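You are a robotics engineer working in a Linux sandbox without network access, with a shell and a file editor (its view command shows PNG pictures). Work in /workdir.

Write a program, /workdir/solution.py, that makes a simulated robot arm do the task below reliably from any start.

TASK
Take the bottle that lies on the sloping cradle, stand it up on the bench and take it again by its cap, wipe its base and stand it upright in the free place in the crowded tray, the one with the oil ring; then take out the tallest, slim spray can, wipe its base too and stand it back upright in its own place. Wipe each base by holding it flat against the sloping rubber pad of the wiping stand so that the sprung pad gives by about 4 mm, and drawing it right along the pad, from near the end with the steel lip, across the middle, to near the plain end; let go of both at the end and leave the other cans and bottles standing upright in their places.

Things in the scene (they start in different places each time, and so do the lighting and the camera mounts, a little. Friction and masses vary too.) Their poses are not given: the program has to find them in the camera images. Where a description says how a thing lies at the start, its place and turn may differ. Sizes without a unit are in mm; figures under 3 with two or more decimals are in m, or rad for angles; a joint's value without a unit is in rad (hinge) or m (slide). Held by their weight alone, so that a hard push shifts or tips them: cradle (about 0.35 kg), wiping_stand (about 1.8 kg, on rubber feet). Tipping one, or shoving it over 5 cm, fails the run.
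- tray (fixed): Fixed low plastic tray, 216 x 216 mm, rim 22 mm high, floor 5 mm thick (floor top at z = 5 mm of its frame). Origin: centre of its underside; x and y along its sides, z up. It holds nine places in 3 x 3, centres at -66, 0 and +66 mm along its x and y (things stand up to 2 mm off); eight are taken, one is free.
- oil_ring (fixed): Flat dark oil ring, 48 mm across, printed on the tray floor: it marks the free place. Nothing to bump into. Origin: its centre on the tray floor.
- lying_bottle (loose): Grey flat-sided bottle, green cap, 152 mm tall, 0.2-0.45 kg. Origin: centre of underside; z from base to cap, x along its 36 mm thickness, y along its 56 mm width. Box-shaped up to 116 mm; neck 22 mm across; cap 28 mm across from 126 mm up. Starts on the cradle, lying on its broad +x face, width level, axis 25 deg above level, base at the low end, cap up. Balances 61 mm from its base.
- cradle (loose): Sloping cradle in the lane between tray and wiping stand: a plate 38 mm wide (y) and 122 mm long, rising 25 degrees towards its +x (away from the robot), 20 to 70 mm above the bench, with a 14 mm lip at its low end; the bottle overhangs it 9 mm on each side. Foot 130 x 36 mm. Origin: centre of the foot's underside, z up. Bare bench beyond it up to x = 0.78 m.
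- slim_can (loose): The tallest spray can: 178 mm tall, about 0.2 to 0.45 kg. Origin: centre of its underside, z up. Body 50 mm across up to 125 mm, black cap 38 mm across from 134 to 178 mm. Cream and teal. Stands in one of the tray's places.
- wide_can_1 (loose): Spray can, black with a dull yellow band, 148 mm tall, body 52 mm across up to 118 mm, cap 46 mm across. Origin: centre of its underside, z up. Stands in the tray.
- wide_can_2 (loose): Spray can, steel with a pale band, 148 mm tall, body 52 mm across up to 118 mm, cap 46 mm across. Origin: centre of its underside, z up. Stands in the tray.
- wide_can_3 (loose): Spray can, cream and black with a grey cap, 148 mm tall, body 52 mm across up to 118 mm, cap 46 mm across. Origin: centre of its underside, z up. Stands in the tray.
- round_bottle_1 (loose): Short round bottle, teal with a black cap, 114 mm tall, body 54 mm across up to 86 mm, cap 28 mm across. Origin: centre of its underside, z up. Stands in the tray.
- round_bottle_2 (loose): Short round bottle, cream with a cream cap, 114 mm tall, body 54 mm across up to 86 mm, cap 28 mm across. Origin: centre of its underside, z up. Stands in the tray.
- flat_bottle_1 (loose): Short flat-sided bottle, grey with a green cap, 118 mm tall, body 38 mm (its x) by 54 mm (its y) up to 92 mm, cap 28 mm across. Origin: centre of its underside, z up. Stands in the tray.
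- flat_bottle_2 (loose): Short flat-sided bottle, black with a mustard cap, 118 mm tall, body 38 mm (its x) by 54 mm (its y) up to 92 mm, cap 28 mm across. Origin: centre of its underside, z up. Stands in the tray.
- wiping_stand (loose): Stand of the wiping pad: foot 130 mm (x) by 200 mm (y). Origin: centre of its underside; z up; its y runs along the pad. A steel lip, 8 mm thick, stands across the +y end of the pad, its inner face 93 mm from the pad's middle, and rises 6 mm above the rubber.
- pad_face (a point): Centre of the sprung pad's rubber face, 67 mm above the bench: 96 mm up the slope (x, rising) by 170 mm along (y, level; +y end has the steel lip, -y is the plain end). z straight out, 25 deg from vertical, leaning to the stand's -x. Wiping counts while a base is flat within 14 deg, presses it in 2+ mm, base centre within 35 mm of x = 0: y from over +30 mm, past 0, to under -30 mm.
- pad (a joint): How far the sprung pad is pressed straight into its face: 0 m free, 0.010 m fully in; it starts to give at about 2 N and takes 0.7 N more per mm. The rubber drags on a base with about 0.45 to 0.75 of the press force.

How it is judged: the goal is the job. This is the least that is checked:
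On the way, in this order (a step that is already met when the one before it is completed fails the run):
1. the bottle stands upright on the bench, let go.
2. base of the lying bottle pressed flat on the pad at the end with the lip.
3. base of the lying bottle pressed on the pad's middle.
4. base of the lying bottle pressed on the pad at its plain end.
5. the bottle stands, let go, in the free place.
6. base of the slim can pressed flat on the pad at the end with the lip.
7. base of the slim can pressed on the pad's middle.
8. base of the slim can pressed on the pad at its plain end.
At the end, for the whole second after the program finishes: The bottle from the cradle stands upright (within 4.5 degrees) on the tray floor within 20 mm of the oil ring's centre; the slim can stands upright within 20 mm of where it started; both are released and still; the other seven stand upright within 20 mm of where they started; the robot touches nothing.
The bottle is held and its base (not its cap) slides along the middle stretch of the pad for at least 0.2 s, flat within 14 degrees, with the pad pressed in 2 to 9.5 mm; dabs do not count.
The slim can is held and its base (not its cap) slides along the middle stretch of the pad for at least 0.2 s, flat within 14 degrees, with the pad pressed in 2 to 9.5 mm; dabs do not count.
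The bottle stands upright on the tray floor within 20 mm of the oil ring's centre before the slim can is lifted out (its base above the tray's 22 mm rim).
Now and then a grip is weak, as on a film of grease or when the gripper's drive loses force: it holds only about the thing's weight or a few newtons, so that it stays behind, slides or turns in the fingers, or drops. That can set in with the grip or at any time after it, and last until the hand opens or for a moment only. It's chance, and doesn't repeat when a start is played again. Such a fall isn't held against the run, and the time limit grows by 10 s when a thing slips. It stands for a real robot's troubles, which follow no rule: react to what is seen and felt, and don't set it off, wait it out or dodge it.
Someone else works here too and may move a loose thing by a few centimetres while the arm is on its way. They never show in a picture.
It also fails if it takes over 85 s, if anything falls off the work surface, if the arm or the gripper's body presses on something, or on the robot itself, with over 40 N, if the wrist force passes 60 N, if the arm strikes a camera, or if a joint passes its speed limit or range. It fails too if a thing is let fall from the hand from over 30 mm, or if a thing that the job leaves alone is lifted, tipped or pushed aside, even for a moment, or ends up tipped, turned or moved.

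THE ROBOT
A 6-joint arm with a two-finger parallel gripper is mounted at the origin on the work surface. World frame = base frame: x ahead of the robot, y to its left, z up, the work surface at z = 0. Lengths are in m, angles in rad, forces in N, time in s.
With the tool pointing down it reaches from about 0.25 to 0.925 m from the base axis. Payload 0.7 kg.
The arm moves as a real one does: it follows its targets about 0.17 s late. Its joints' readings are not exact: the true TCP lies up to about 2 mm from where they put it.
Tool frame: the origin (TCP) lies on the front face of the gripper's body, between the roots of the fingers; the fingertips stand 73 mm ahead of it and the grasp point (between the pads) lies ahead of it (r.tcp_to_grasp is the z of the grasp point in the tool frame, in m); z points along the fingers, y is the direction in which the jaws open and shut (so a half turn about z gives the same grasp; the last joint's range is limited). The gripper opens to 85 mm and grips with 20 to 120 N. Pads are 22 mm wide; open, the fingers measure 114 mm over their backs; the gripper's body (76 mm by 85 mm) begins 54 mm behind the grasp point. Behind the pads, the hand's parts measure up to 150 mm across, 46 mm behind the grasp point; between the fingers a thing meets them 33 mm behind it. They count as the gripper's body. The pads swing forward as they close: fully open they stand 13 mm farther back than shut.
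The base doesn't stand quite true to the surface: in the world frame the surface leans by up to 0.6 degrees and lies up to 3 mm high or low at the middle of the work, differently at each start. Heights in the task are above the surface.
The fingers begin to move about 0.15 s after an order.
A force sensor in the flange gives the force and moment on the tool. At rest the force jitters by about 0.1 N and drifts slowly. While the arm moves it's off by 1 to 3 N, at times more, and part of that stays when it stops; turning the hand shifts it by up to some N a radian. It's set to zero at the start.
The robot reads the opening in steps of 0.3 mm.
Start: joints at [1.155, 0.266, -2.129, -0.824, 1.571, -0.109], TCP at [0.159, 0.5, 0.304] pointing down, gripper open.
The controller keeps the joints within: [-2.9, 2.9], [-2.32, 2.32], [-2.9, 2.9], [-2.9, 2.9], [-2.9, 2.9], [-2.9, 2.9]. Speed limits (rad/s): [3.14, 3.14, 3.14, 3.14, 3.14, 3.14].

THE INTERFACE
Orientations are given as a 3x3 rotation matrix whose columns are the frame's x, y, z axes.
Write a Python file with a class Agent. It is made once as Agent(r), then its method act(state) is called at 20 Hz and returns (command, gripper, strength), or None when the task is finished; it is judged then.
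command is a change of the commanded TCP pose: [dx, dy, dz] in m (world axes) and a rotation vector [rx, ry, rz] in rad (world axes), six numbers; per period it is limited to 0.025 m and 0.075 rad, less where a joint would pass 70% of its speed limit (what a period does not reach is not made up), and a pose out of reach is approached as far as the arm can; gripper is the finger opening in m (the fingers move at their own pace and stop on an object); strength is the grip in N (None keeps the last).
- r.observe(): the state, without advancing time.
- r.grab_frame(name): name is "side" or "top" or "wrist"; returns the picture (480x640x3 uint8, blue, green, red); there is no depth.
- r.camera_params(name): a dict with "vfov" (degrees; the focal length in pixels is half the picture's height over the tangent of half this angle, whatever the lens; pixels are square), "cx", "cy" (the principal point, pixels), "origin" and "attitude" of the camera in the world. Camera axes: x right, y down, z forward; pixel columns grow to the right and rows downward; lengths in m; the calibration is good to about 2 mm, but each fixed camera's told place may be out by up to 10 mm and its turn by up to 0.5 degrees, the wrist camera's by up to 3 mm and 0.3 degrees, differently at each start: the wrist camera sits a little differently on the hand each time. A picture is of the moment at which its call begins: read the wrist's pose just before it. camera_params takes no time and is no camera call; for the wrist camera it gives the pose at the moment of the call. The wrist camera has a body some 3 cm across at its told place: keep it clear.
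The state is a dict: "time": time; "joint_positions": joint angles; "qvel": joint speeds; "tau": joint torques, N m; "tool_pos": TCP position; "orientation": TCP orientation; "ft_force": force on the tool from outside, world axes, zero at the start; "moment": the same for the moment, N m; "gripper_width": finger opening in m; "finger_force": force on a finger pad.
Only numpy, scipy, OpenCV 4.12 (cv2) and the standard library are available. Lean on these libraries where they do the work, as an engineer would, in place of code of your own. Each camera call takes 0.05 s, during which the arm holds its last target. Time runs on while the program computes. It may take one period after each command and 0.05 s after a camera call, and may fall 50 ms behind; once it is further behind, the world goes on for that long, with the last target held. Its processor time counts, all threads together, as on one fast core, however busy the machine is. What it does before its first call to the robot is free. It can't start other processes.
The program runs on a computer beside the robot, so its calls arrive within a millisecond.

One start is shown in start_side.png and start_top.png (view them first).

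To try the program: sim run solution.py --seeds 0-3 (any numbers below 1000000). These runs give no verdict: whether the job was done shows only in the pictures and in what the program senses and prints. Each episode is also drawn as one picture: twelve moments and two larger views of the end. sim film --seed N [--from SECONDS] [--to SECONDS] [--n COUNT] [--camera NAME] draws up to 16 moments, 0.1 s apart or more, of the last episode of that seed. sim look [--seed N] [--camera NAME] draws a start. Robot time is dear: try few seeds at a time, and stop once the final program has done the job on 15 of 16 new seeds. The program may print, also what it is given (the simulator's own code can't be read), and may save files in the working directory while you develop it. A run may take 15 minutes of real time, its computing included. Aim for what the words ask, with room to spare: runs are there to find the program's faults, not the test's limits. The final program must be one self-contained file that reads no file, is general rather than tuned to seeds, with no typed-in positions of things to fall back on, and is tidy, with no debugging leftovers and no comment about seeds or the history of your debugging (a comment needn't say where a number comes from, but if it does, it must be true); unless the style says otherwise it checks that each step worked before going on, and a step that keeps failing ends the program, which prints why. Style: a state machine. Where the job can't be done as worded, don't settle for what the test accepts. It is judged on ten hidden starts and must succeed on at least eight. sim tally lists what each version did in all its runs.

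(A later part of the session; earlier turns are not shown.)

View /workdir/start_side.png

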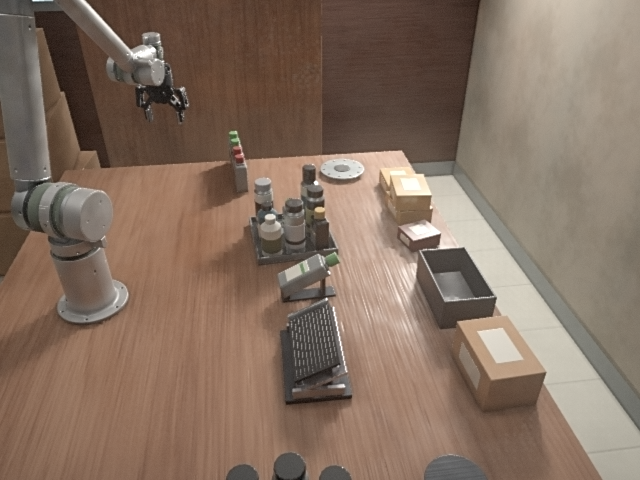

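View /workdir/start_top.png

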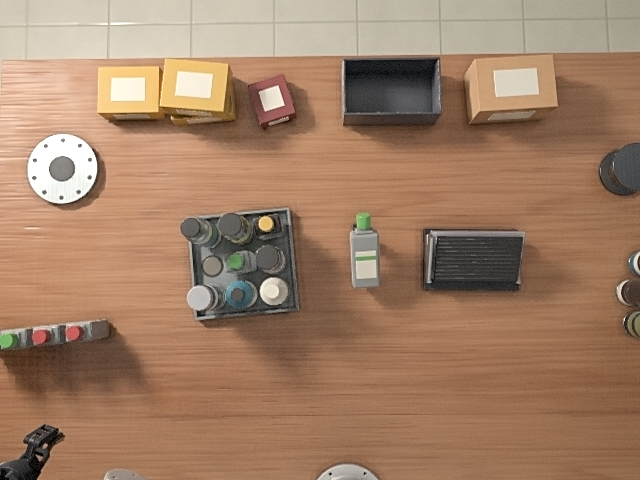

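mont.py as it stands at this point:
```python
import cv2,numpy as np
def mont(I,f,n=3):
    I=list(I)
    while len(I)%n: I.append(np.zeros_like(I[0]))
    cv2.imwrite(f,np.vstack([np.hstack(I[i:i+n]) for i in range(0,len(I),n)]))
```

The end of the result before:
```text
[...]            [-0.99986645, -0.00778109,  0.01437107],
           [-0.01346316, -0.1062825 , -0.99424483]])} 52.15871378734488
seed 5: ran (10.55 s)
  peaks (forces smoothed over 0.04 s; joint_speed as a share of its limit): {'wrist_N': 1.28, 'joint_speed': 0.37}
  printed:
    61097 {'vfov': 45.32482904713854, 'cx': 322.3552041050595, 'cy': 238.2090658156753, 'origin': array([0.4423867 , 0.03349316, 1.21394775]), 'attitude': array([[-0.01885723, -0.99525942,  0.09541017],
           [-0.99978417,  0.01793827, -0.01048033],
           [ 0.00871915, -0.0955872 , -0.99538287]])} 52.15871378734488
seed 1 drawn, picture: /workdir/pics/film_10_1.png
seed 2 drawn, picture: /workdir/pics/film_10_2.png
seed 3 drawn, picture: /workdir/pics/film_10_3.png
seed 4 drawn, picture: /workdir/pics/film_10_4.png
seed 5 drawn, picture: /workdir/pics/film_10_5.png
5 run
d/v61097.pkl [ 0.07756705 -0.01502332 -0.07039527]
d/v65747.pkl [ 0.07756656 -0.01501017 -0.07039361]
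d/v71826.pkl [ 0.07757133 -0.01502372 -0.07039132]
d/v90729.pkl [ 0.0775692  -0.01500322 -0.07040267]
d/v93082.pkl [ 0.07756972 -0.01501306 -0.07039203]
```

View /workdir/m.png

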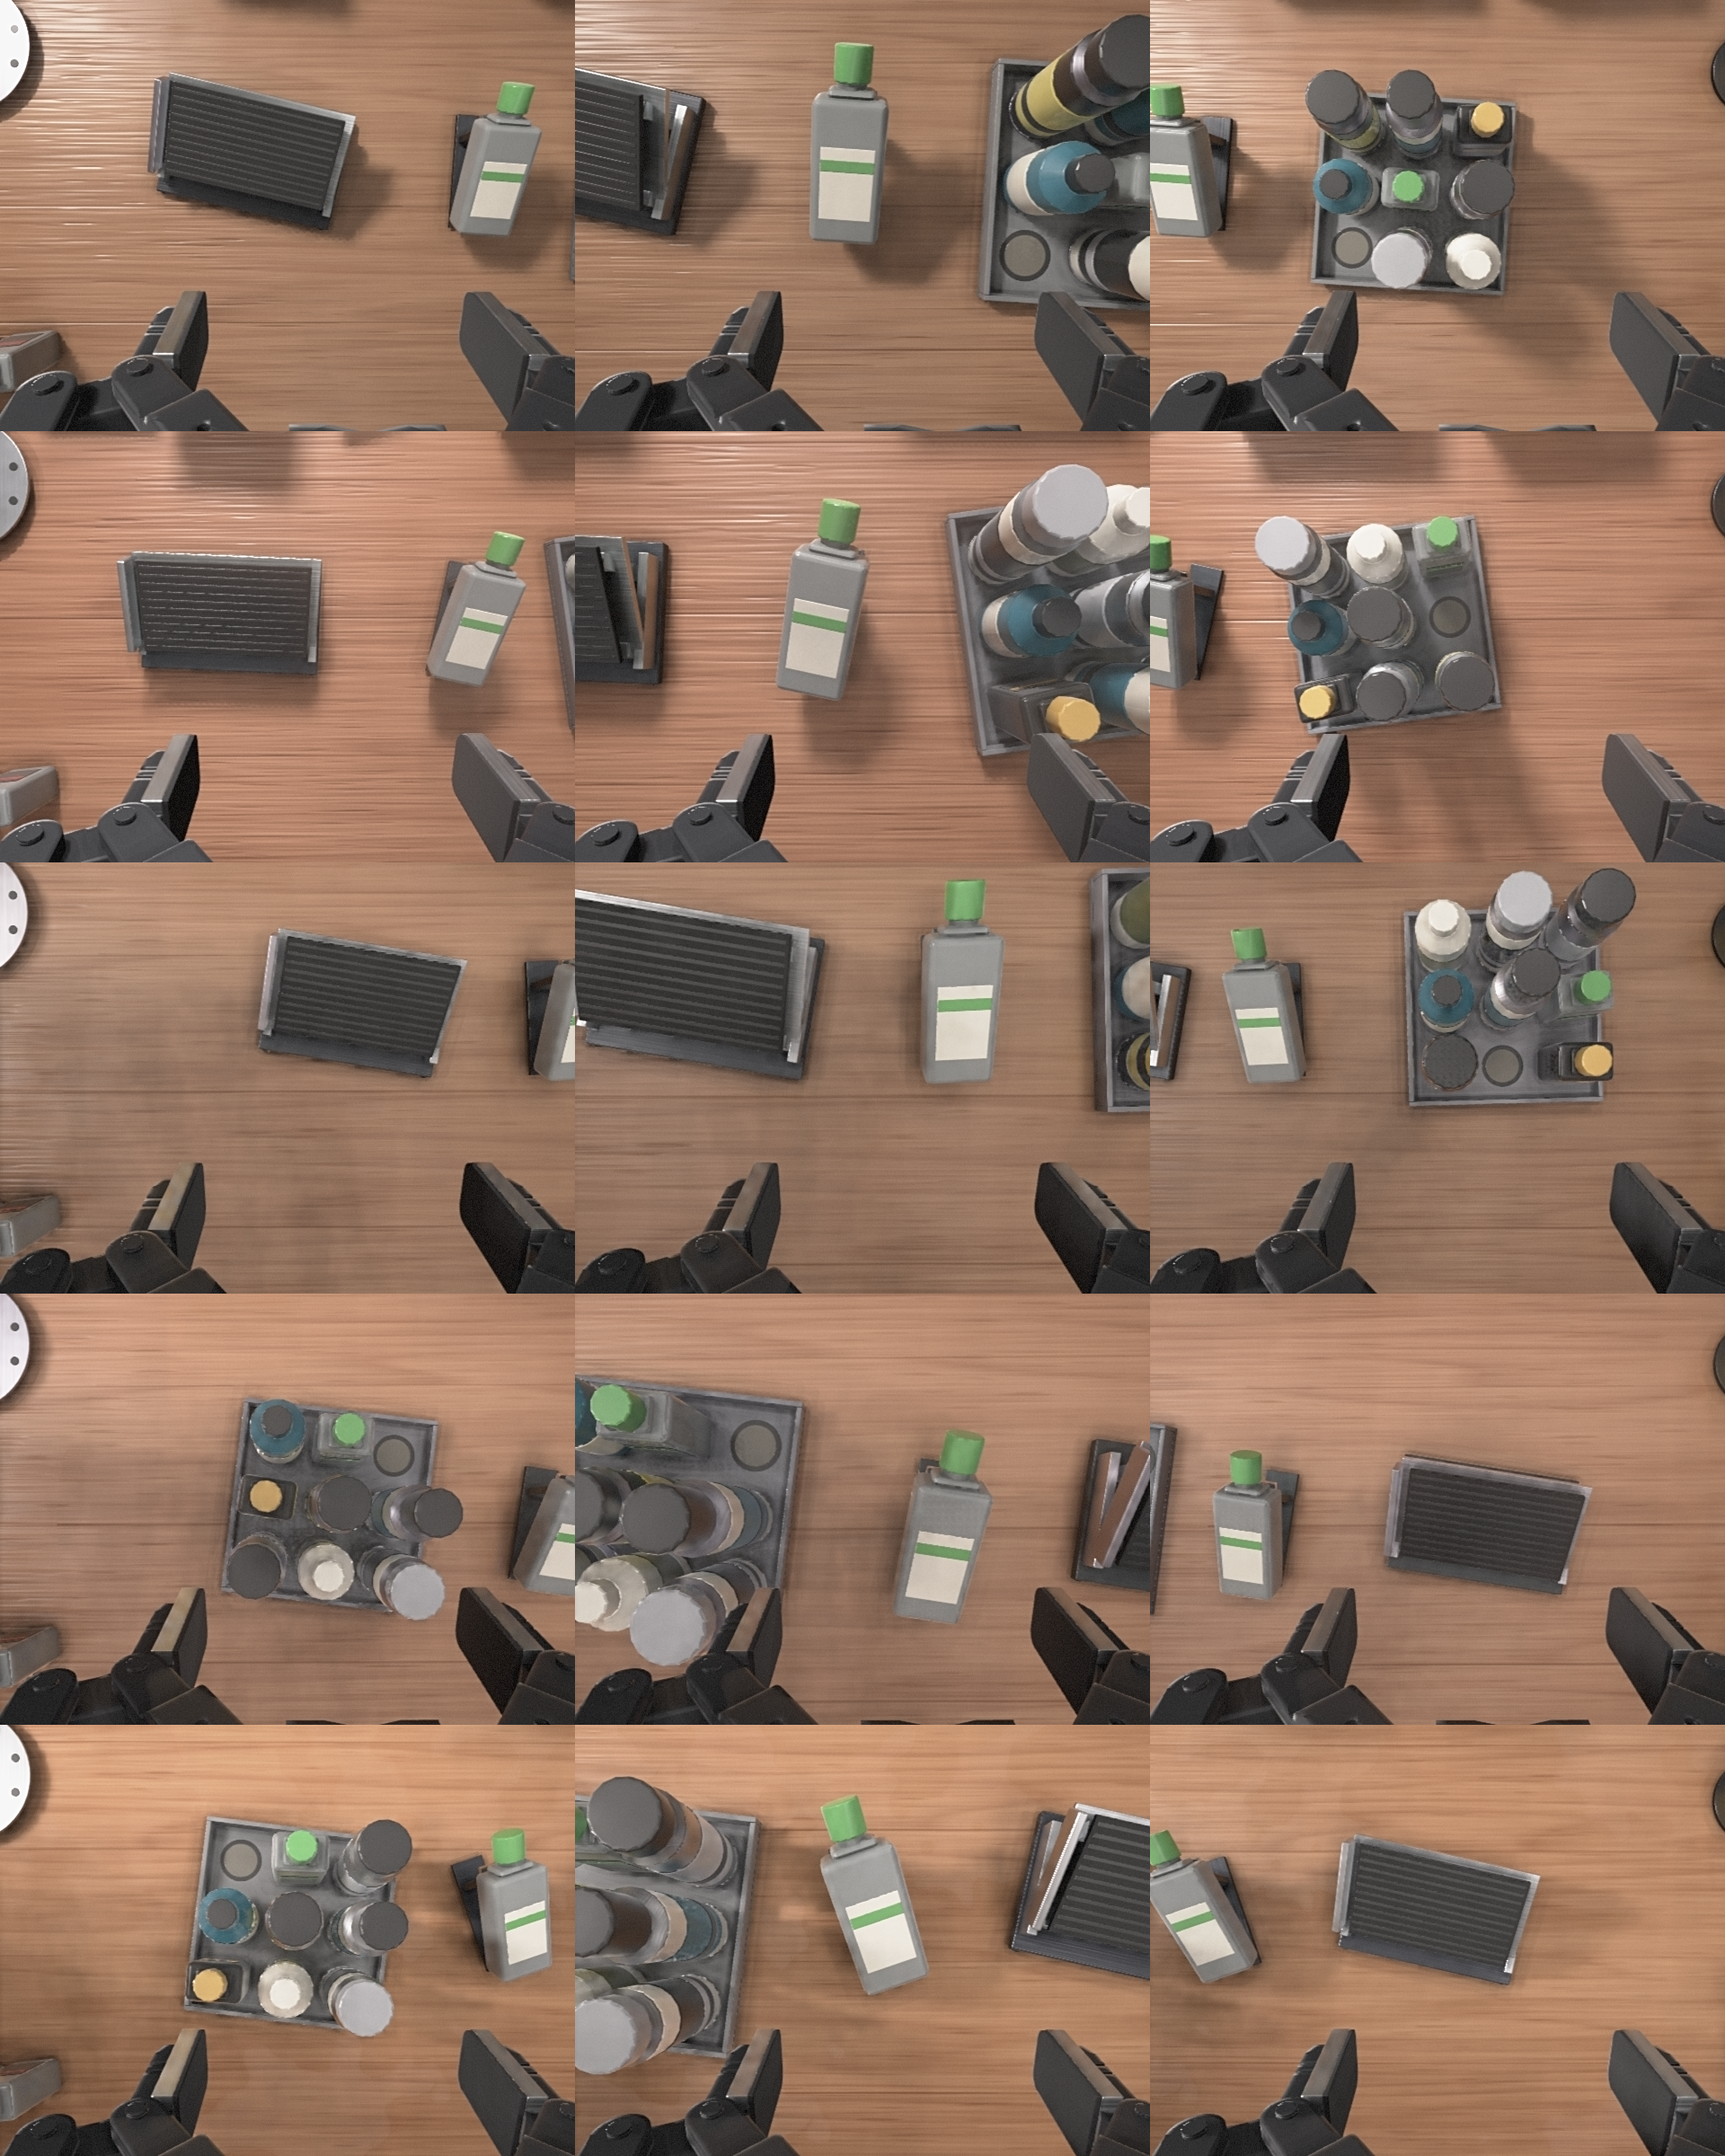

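```bash
cd /workdir; cat > t1.py <<'E'
import pickle,glob,cv2,numpy as np
from mont import *
fs=sorted(glob.glob('d/v*.pkl'))
I=[];J=[];K=[]
for f in fs:
    D=pickle.load(open(f,'rb'))
    def feat(im):
        b,g,r=cv2.split(cv2.GaussianBlur(im.astype(np.float32),(0,0),1)); s=b+g+r+30
        return (r-b)/s
    w=feat(D[0][3]); m=np.median(w[150:450]);print(m)
    I.append(np.clip(w/m*200,0,255).astype(np.uint8))
    J.append(cv2.resize(D[3][3][320:480,120:640],None,fx=1.8,fy=1.8,interpolation=cv2.INTER_CUBIC))
    # straightness of the bench's far edge
    im=w; pts=[]
    for x in list(range(15,70,3))+list(range(295,325,3))+list(range(570,635,3)):
        col=im[30:95,x-1:x+2].mean(1); d=np.diff(col); k=d.argmax()
        if 0<k<len(d)-1: pts.append((x,30+k+.5*(d[k-1]-d[k+1])/(d[k-1]-2*d[k]+d[k+1])))
    p=np.array(pts); c=np.polyfit((p[:,0]-320)/575,p[:,1],2); print(c,np.std(np.polyval(c,(p[:,0]-320)/575)-p[:,1]))
mont(I,'m.png');mont(J,'m2.png',2)
E
python3 t1.py
```

View /workdir/m.png

View /workdir/m2.png

```text
0.20506339
[ 0.43396248 -1.78995227 63.24597121] 0.10038203325514264
0.17153898
[-1.98063743 -1.03396735 62.04323918] 0.07513057326191735
0.19159275
[  0.30467961 -10.77280808  70.09798002] 0.05144385079097259
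0.15821609
[ 0.29515627 10.5143926  56.66907478] 0.08950358611860136
0.17287478
[-0.52598822  6.0777441  73.15002334] 0.0816434199861827
0.20987587
[-0.42203058 14.61558219 66.98451533] 0.1420628422993045
```

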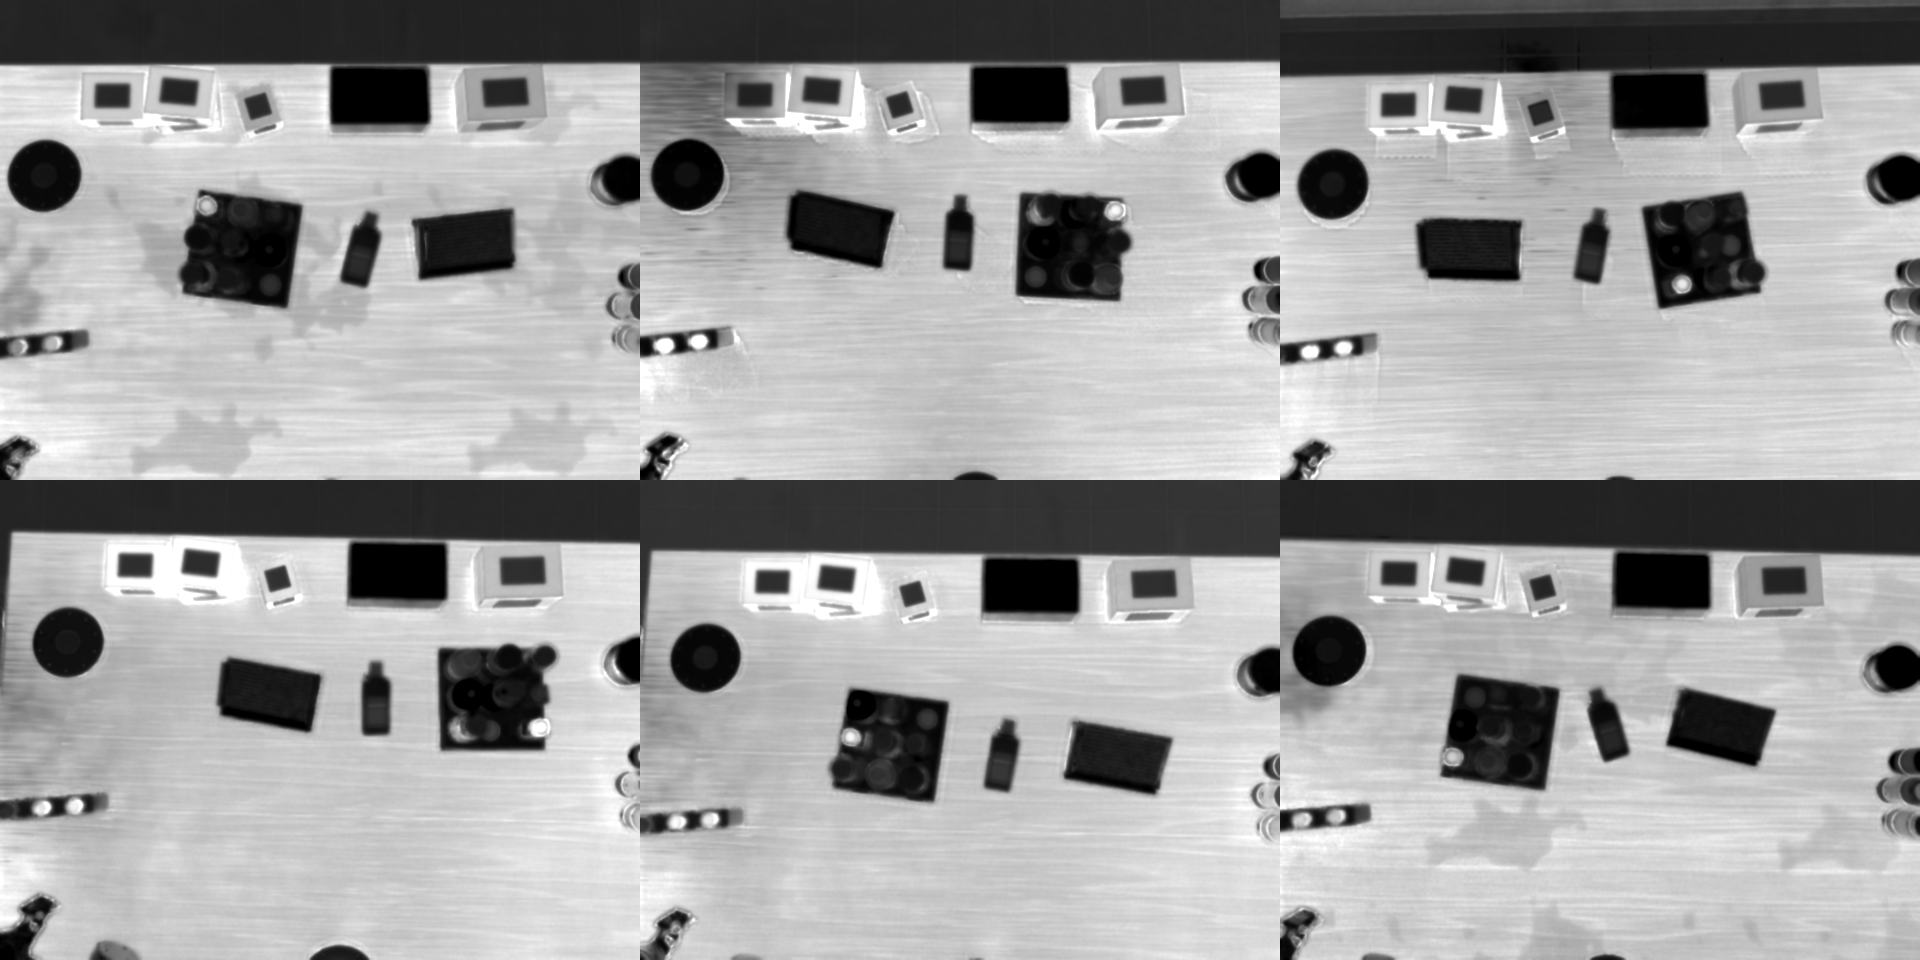

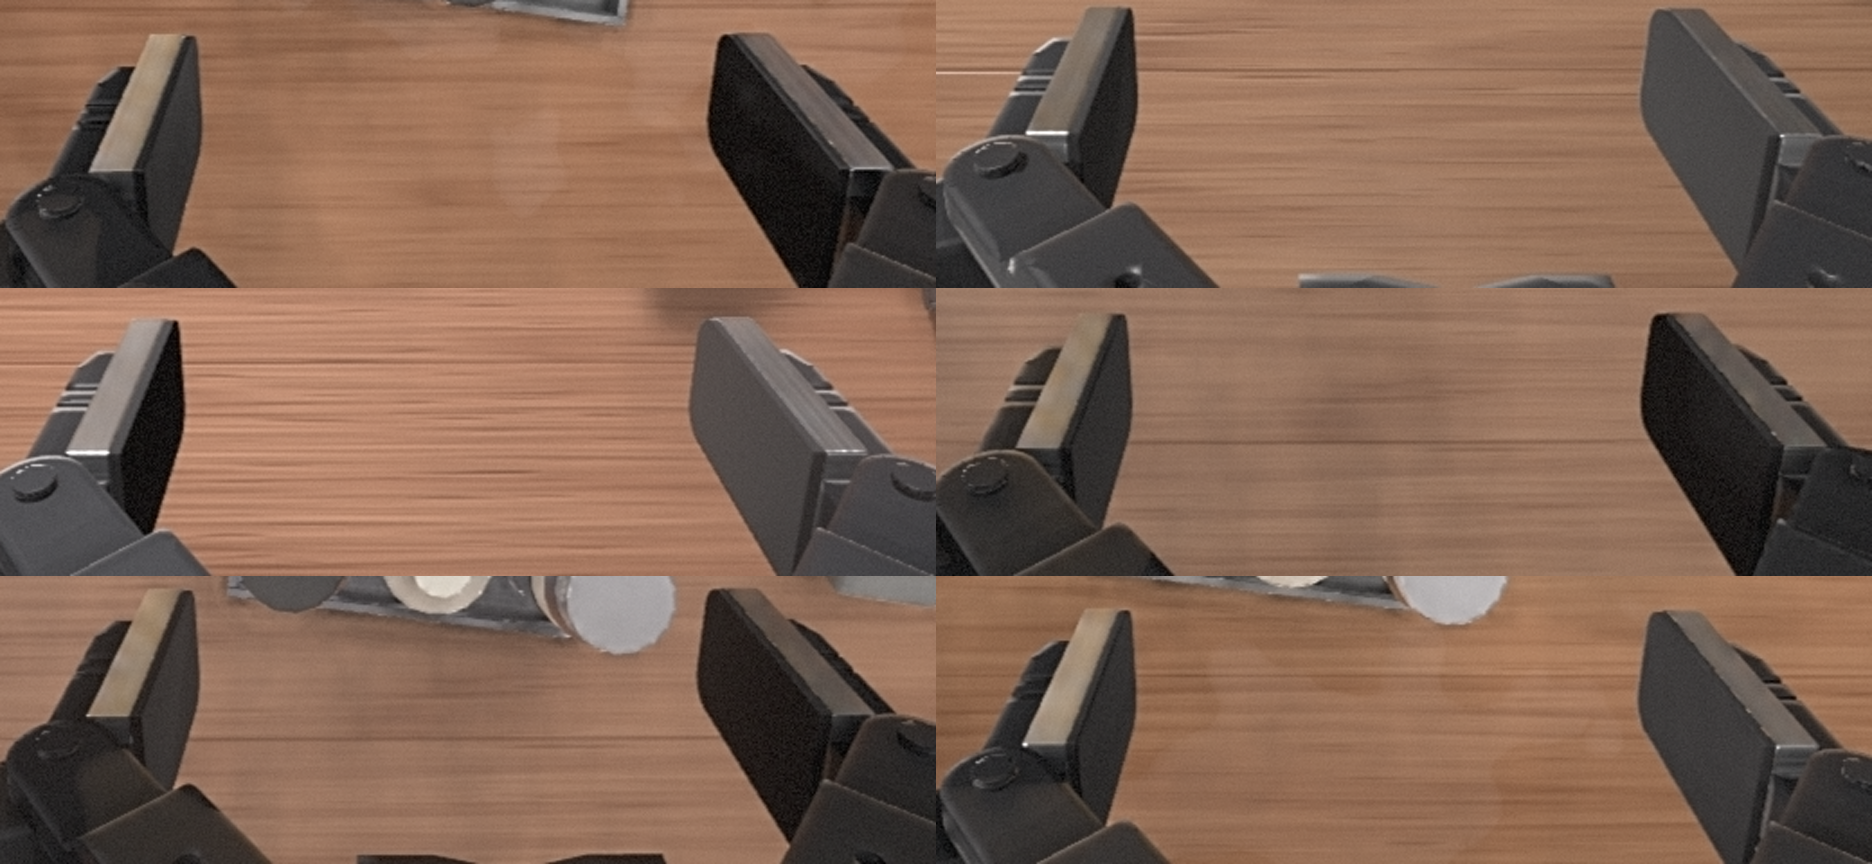

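```bash
cd /workdir; cat > vis.py <<'E'
from collections import namedtuple

import cv2
import numpy as np
from scipy.optimize import linear_sum_assignment
from scipy.spatial.transform import Rotation

cv2.setNumThreads(1)

MM = 1e-3
DEG = np.pi / 180
X, Y, Z = np.eye(3)


# ---------------------------------------------------------------- poses (4 x 4 matrices)

def shift(x=0.0, y=0.0, z=0.0):
    pose = np.eye(4)
    pose[:3, 3] = x, y, z
    return pose


def turn(rotvec):
    pose = np.eye(4)
    pose[:3, :3] = cv2.Rodrigues(np.asarray(rotvec, float))[0]
    return pose


def frame(attitude, origin):
    pose = shift(*origin)
    pose[:3, :3] = attitude
    return pose


def planar(x, y, z, yaw):
    return shift(x, y, z) @ turn(Z * yaw)


def apply(pose, points):
    return np.asarray(points) @ pose[:3, :3].T + pose[:3, 3]


def rotvec_between(a, b):
    return Rotation.from_matrix(b[:3, :3] @ a[:3, :3].T).as_rotvec()


def heading(vector):
    return np.arctan2(vector[1], vector[0])


def wrap(angle):
    return (angle + np.pi) % (2 * np.pi) - np.pi


inv = np.linalg.inv


# ---------------------------------------------------------------- shapes
# A shape is a list of convex parts. A part's cue says how the picture changes on the way out
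# across its outline: weights on (brightness, woodiness, greenness), or ANY change at all.

Part = namedtuple("Part", "points cue")
ON_BENCH, DARK, LIGHT, GREEN, ANY = (0, 1, 0), (1, 0, 0), (-1, 0, 0), (0, 0, -1), (0, 0, 0)


def rounded(half_x, half_y, radius, *heights):
    """Corner points, in m, of a rounded rectangle given in mm, repeated at each height."""
    count = 32 if radius == half_x else 12
    angle = (np.arange(count) + 0.5) * 2 * np.pi / count
    x = np.sign(np.cos(angle)) * (half_x - radius) + radius * np.cos(angle)
    y = np.sign(np.sin(angle)) * (half_y - radius) + radius * np.sin(angle)
    return np.vstack([np.c_[x, y, np.full(count, z)] for z in heights]) * MM


def cylinder(radius, *heights):
    return rounded(radius, radius, radius, *heights)


def box(xs, ys, zs):
    return np.array([(x, y, z) for x in xs for y in ys for z in zs]) * MM


# ---------------------------------------------------------------- pictures

class View:
    """One picture with the pose of the camera that took it."""

    def __init__(self, image, params, pose):
        self.image, self.pose = image, pose
        self.focal = image.shape[0] / 2 / np.tan(params["vfov"] * DEG / 2)
        self.centre = np.array([params["cx"], params["cy"]]) - 0.5
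        blue, green, red = cv2.split(cv2.GaussianBlur(image.astype(np.float32), (0, 0), 0.8))
        total = blue + green + red + 30
        wood = (red - blue) / total
        wood /= np.clip(np.percentile(wood[::8, ::8], 75), 0.13, 0.25)
        self.cues = cv2.merge([np.sqrt(total) / 3, wood, 3.5 * (green - np.maximum(red, blue)) / total])
        self.gradient = [cv2.Sobel(self.cues, cv2.CV_32F, dx, 1 - dx, scale=0.5) for dx in (1, 0)]
        self.hidden = np.zeros(image.shape[:2], np.uint8)

    def project(self, points):
        local = (points - self.pose[:3, 3]) @ self.pose[:3, :3]
        return self.centre + self.focal * local[..., :2] / np.maximum(local[..., 2:], 0.01)

    def on_level(self, pixel, height):
        """Where the ray through a pixel meets a level plane."""
        ray = self.pose[:3, :3] @ np.r_[(np.asarray(pixel) - self.centre) / self.focal, 1]
        return self.pose[:3, 3] + ray * (height - self.pose[2, 3]) / ray[2]

    def silhouette(self, clouds, margin=0):
        mask = np.zeros_like(self.hidden)
        for cloud in clouds:
            hull = cv2.convexHull(np.clip(self.project(cloud), -5e3, 5e3).round().astype(np.int32))
            cv2.fillConvexPoly(mask, hull, 1)
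            if margin:
                cv2.polylines(mask, [hull], True, 1, 2 * margin)
        return mask

    @staticmethod
    def sample(plane, pixels, outside=0):
        grid = np.ascontiguousarray(pixels, np.float32).reshape(-1, pixels.shape[-2], 2)
        values = cv2.remap(plane, grid, None, cv2.INTER_LINEAR, borderValue=outside)
        return values.reshape(pixels.shape[:-1] + plane.shape[2:])

    def edge_strength(self, pixels, normals, cues):
        """How strongly the expected change shows at pixels[..., i, :], across normals[i]."""
        gx, gy = (self.sample(g, pixels) for g in self.gradient)
        change = gx * normals[:, :1] + gy * normals[:, 1:]
        strength = np.where(cues.any(1), (change * cues).sum(-1), np.linalg.norm(change, axis=-1))
        return strength * (self.sample(self.hidden, pixels, 1) == 0)

    def outline(self, shape, pose, spacing=5.0):
        """Visible outline points of a shape (in its own frame), their picture normals and cues.
        A part hides the parts listed after it."""
        found, hulls = [], []
        for part in shape:
            pixels = self.project(apply(pose, part.points))
            order = cv2.convexHull(pixels.astype(np.float32), returnPoints=False)[:, 0]
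            corners, points = pixels[order], part.points[order]
            sides = np.roll(corners, -1, 0) - corners
            lengths = np.linalg.norm(sides, axis=1) + 1e-9
            normals = np.c_[sides[:, 1], -sides[:, 0]] / lengths[:, None]
            ends = np.cumsum(lengths)
            count = int(np.clip(ends[-1] / spacing, 24, 160))
            along = (np.arange(count) + 0.5) * ends[-1] / count
            side = np.searchsorted(ends, along)
            share = (1 - (ends[side] - along) / lengths[side])[:, None]
            samples = points[side] * (1 - share) + np.roll(points, -1, 0)[side] * share
            at = self.project(apply(pose, samples))
            keep = self.sample(self.hidden, at, 1) == 0
            for hull_normals, offsets in hulls:
                keep &= (at @ hull_normals.T - offsets).max(1) > 1.5
            hulls.append((normals, (normals * corners).sum(1)))
            found.append(np.c_[samples, normals[side], np.tile(part.cue, (count, 1))][keep])
        found = np.vstack(found)
        return found[:, :3], found[:, 3:5].astype(np.float32), found[:, 5:].astype(np.float32)


def search(views, shape, pose, reach, step, yaws=(0.0,)):
    """The level shift and turn of a pose that lays the shape's outline best on the edges seen."""
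    ticks = np.arange(-round(reach / step), round(reach / step) + 1) * step
    offsets = np.array([(x, y, 0) for x in ticks for y in ticks])
    best = -np.inf, pose
    for yaw in yaws:
        turned = frame(turn(Z * yaw)[:3, :3] @ pose[:3, :3], pose[:3, 3])
        total, count = np.zeros(len(offsets)), 10
        for view in views:
            points, normals, cues = view.outline(shape, turned, 10.0)
            if len(points):
                pixels = view.project(apply(turned, points) + offsets[:, None])
                total += np.tanh(view.edge_strength(pixels, normals, cues)).sum(1)
                count += len(points)
        if total.max() / count > best[0]:
            best = total.max() / count, shift(*offsets[total.argmax()]) @ turned
    return best[1], best[0]


def nudge(pose, step, pivot):
    """A pose turned by step[3:] about a pivot and shifted by step[:3], in world axes."""
    return shift(*(pivot + step[:3])) @ turn(step[3:]) @ shift(*-pivot) @ pose


def refine(views, shape, pose, slack, reaches=(6, 4, 2.5, 2), pivot=(0, 0, 0)):
    """Fit a pose to the edges near the shape's outline. Each row of slack is a shift and turn (about
    a pivot in the shape) that the pose may plausibly be out by. Returns the pose and the share of
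    the outline that lies on an edge."""
    start, centre, amounts, support = pose, apply(pose, pivot), np.zeros(len(slack)), 0.0
    for reach in reaches:
        rows, misses, weights = [], [], []
        ticks = np.arange(-reach, reach + 0.1, 0.5)
        for view in views:
            points, normals, cues = view.outline(shape, pose)
            if not len(points):
                continue
            world = apply(pose, points)
            pixels = view.project(world)
            strength = view.edge_strength(pixels + ticks[:, None, None] * normals, normals, cues)
            peak = (strength * np.exp(-0.5 * (ticks / reach) ** 2)[:, None]).argmax(0)
            near = np.maximum(strength, 0) ** 3 * (abs(ticks[:, None] - ticks[peak]) < 1.1) + 1e-9
            misses.append(ticks @ near / near.sum(0))
            weights.append(np.clip(strength[peak, np.arange(len(peak))] / 0.6, 0, 1))
            moves = slack[:, None, :3] + np.cross(slack[:, None, 3:], world - centre)
            rows.append(((view.project(world + 0.01 * moves) - pixels) * normals).sum(-1).T / 0.01)
        if sum(map(len, misses)) < 15:
            return start, 0.0
        rows, misses, weights = np.vstack(rows), np.hstack(misses), np.hstack(weights)
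        step = np.zeros(len(slack))
        for scale in (reach, reach / 2, reach / 3):
            trust = 0.25 * weights ** 2 / (1 + ((misses - rows @ step) / scale) ** 2) ** 2
            step = np.linalg.solve((rows.T * trust) @ rows + np.eye(len(slack)),
                                   (rows.T * trust) @ misses - amounts)
        amounts = amounts + step
        pose = nudge(start, amounts @ slack, centre)
        support = np.mean(weights * (abs(misses - rows @ step) < 1.5))
    return pose, support


def level_slack(across, height, yaw):
    return np.diag([across, across, height, 0, 0, yaw])[[0, 1, 2, 5]]
E
cat > dbg.py <<'E'
import pickle,glob
from mont import *
from vis import *
np.set_printoptions(precision=4,suppress=True,linewidth=160)
def mk(d): return View(d[3],d[1],frame(d[1]['attitude'],d[1]['origin']))
def draw(v,items,c=None,w=320,out=(640,480)):
    if c is None:
        c=v.project(apply(items[0][1],items[0][0][0].points)).mean(0)
    s=out[0]/w; M=np.array([[s,0,out[0]/2-s*c[0]],[0,s,out[1]/2-s*c[1]]])
    im=cv2.warpAffine(v.image,M,out,flags=cv2.INTER_CUBIC)
    for sh,T in items:
        p,n,cu=v.outline(sh,T)
        for u,m in zip(v.project(apply(T,p)),n):
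            u=M@np.r_[u,1]; cv2.circle(im,tuple(int(x*16) for x in u),20,(0,0,255),-1,cv2.LINE_AA,4)
    return im
E
cat > t2.py <<'E'
from dbg import *
import time
SLOPE=25*DEG
PAD=shift(0,0,.067)@turn(-Y*SLOPE)
def survey(v):
    cell=4*MM
    xs=np.arange(.25,.80,cell);ys=np.arange(-.55,.55,cell)
    g=np.stack(np.meshgrid(xs,ys,[.03],indexing='ij'),-1)[:,:,0]
    m=np.clip(1.5-2.5*v.sample(v.cues,v.project(g),(0,1,0))[...,1],0,1).astype(np.float32)
    out=[]
    for hx,hy in ((108,108),(62,100),(66,28)):
        best=(-9,)
        for yaw in np.arange(-40,41,4)*DEG:
            t=np.arange(-44,45)*4.; a,b=np.meshgrid(t,t,indexing='ij')
            d=np.maximum(abs(a*np.cos(yaw)+b*np.sin(yaw))-hx,abs(b*np.cos(yaw)-a*np.sin(yaw))-hy)
            ins=d<0;band=(d>0)&(d<20)
            r=cv2.filter2D(m,-1,(ins/ins.sum()-band/band.sum()).astype(np.float32),borderType=cv2.BORDER_CONSTANT)
            k=np.unravel_index(r.argmax(),r.shape)
            if r.max()>best[0]:best=(r.max(),planar(*g[k][:2],0,yaw))
        l=apply(inv(best[1]),g); m[(abs(l[...,0])<(hx+10)*MM)&(abs(l[...,1])<(hy+10)*MM)]=0
        out.append(best)
    return out
TRAY=[Part(box((-108,108),(-108,108),(0,22)),ON_BENCH)]
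STAND=[Part(apply(PAD,box((-48,48),(-85,85),(0,))),DARK),Part(box((-65,65),(-100,100),(2,10)),ON_BENCH)]
BOT=[Part(cylinder(14,126,152),GREEN),Part(rounded(18,28,4,0,116),ON_BENCH)]
if __name__=='__main__':
  I=[]
  for f in sorted(glob.glob('d/v*.pkl')):
    D=pickle.load(open(f,'rb')); t=time.time();v=mk(D[0]);t1=time.time(); o=survey(v);print(t1-t,time.time()-t1)
    print(f,[(round(float(s),2),T[:2,3],round(heading(T[:,0])/DEG)) for s,T in o])
    W=[mk(d) for d in D[3:6]]
    for (s,T),sh in zip(o,(TRAY,STAND,BOT)):
        w=W[1] if sh is BOT else W[0] if T[1,3]>0 else W[2]
        if sh is BOT: T=T@shift(-.062,0,.038)@turn(Y*65*DEG)
        t=time.time()
        T1,s=search([w],sh,T,.03,.003,np.arange(-6,7,3)*DEG);t1=time.time()
        T2,q=refine([w],sh,T1,level_slack(.01,.01,.1));print('  ',T2[:3,3],heading(T2[:,0])/DEG,T2[:3,3]-T[:3,3],s,q,t1-t,time.time()-t1)
        I.append(draw(w,[(sh,T2)],c=w.project(apply(T2,[0,0,.05])),w=380))
  mont(I[:9],'m.png');mont(I[9:],'m2.png')
E
python3 t2.py
```

View /workdir/m.png

```text
0.021059513092041016 0.2363734245300293
d/v0.pkl [(0.88, array([0.55 , 0.182]), -8), (0.91, array([ 0.554, -0.278]), 4), (0.85, array([ 0.538, -0.062]), -16)]
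   [0.5429 0.1813 0.007 ] -8.032661436735783 [-0.0071 -0.0007  0.007 ] 0.3367241621017456 0.844886 0.03452110290527344 0.005315065383911133
   [ 0.5508 -0.2777  0.0011] 6.597951120667607 [-0.0032  0.0003  0.0011] 0.43014414717511434 0.7408012 0.0412905216217041 0.006943702697753906
   [ 0.4727 -0.0495  0.0367] -13.947957571760554 [-0.0057 -0.0046 -0.0013] 0.32485462370372953 0.7685527 0.031548500061035156 0.006175994873046875
0.010834217071533203 0.14918303489685059
d/v61097.pkl [(0.87, array([ 0.534, -0.202]), -4), (0.88, array([0.578, 0.274]), -12), (0.86, array([0.558, 0.03 ]), 0)]
   [ 0.5403 -0.2083 -0.0008] -3.672017013332544 [ 0.0063 -0.0063 -0.0008] 0.4200802246729533 0.7850368 0.022632122039794922 0.0030884742736816406
   [0.5583 0.277  0.0008] -13.346207565116062 [-0.0197  0.003   0.0008] 0.31610473509757747 0.576596 0.029056787490844727 0.004217624664306641
   [0.5006 0.0299 0.034 ] -3.6652863377383453 [ 0.0046 -0.0001 -0.004 ] 0.2686612922025014 0.74696445 0.019831418991088867 0.003325223922729492
0.005731105804443359 0.14962291717529297
d/v65747.pkl [(0.88, array([ 0.534, -0.17 ]), 8), (0.88, array([0.542, 0.314]), 0), (0.83, array([0.538, 0.058]), -12)]
   [ 0.5392 -0.1844  0.0026] 7.938150482647617 [ 0.0052 -0.0144  0.0026] 0.3601687749226888 0.7617675 0.022739410400390625 0.0033180713653564453
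   [0.5557 0.2988 0.0068] -2.3768833830275753 [ 0.0137 -0.0152  0.0068] 0.3799377630564792 0.593042 0.027193546295166016 0.004023551940917969
   [0.4836 0.058  0.034 ] -11.707933887110336 [ 0.0062 -0.0129 -0.004 ] 0.2543696897575654 0.66644126 0.01907515525817871 0.003695964813232422
0.00574493408203125 0.17389154434204102
d/v71826.pkl [(0.83, array([ 0.598, -0.314]), 0), (0.91, array([0.594, 0.154]), -8), (0.86, array([ 0.582, -0.07 ]), 0)]
   [ 0.5942 -0.3081  0.0017] 1.5933012195386986 [-0.0038  0.0059  0.0017] 0.289298156897227 0.6747838 0.03140687942504883 0.0051691532135009766
   [ 0.5938  0.1581 -0.0003] -9.909588246322818 [-0.0002  0.0041 -0.0003] 0.3570095970517113 0.5680758 0.034711599349975586 0.006369113922119141
   [ 0.5195 -0.0653  0.0323] 2.6077053155356444 [-0.0005  0.0047 -0.0057] 0.28827337377211626 0.72845405 0.029706239700317383 0.00577235221862793
0.007274150848388672 0.20494484901428223
d/v90729.pkl [(0.89, array([0.51, 0.19]), -8), (0.91, array([ 0.486, -0.282]), -8), (0.79, array([ 0.486, -0.046]), -12)]
   [0.5179 0.1877 0.0029] -6.915679452198431 [ 0.0079 -0.0023  0.0029] 0.358079473177592 0.82424486 0.03097248077392578 0.0050013065338134766
   [ 0.4989 -0.2793 -0.0017] -8.716865488047185 [ 0.0129  0.0027 -0.0017] 0.3494389231612043 0.533015 0.03864908218383789 0.006804227828979492
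   [ 0.4316 -0.0388  0.0328] -8.267647070612107 [ 0.0063 -0.0057 -0.0052] 0.23338675197166733 0.63739324 0.02761077880859375 0.0045452117919921875
0.007462263107299805 0.17636942863464355
d/v93082.pkl [(0.91, array([0.542, 0.23 ]), -8), (0.92, array([ 0.558, -0.23 ]), -12), (0.85, array([0.554, 0.01 ]), 20)]
   [0.5316 0.2292 0.0031] -7.067127575687802 [-0.0104 -0.0008  0.0031] 0.34716113408406574 0.75103223 0.023981809616088867 0.004169464111328125
   [ 0.5477 -0.2314  0.0085] -12.557387085769015 [-0.0103 -0.0014  0.0085] 0.3506562240480438 0.6179666 0.030690908432006836 0.00440526008605957
   [ 0.4858 -0.0123  0.0416] 19.125083676816704 [-0.0099 -0.0011  0.0036] 0.3312867635703949 0.67337924 0.02173757553100586 0.0039691925048828125
```

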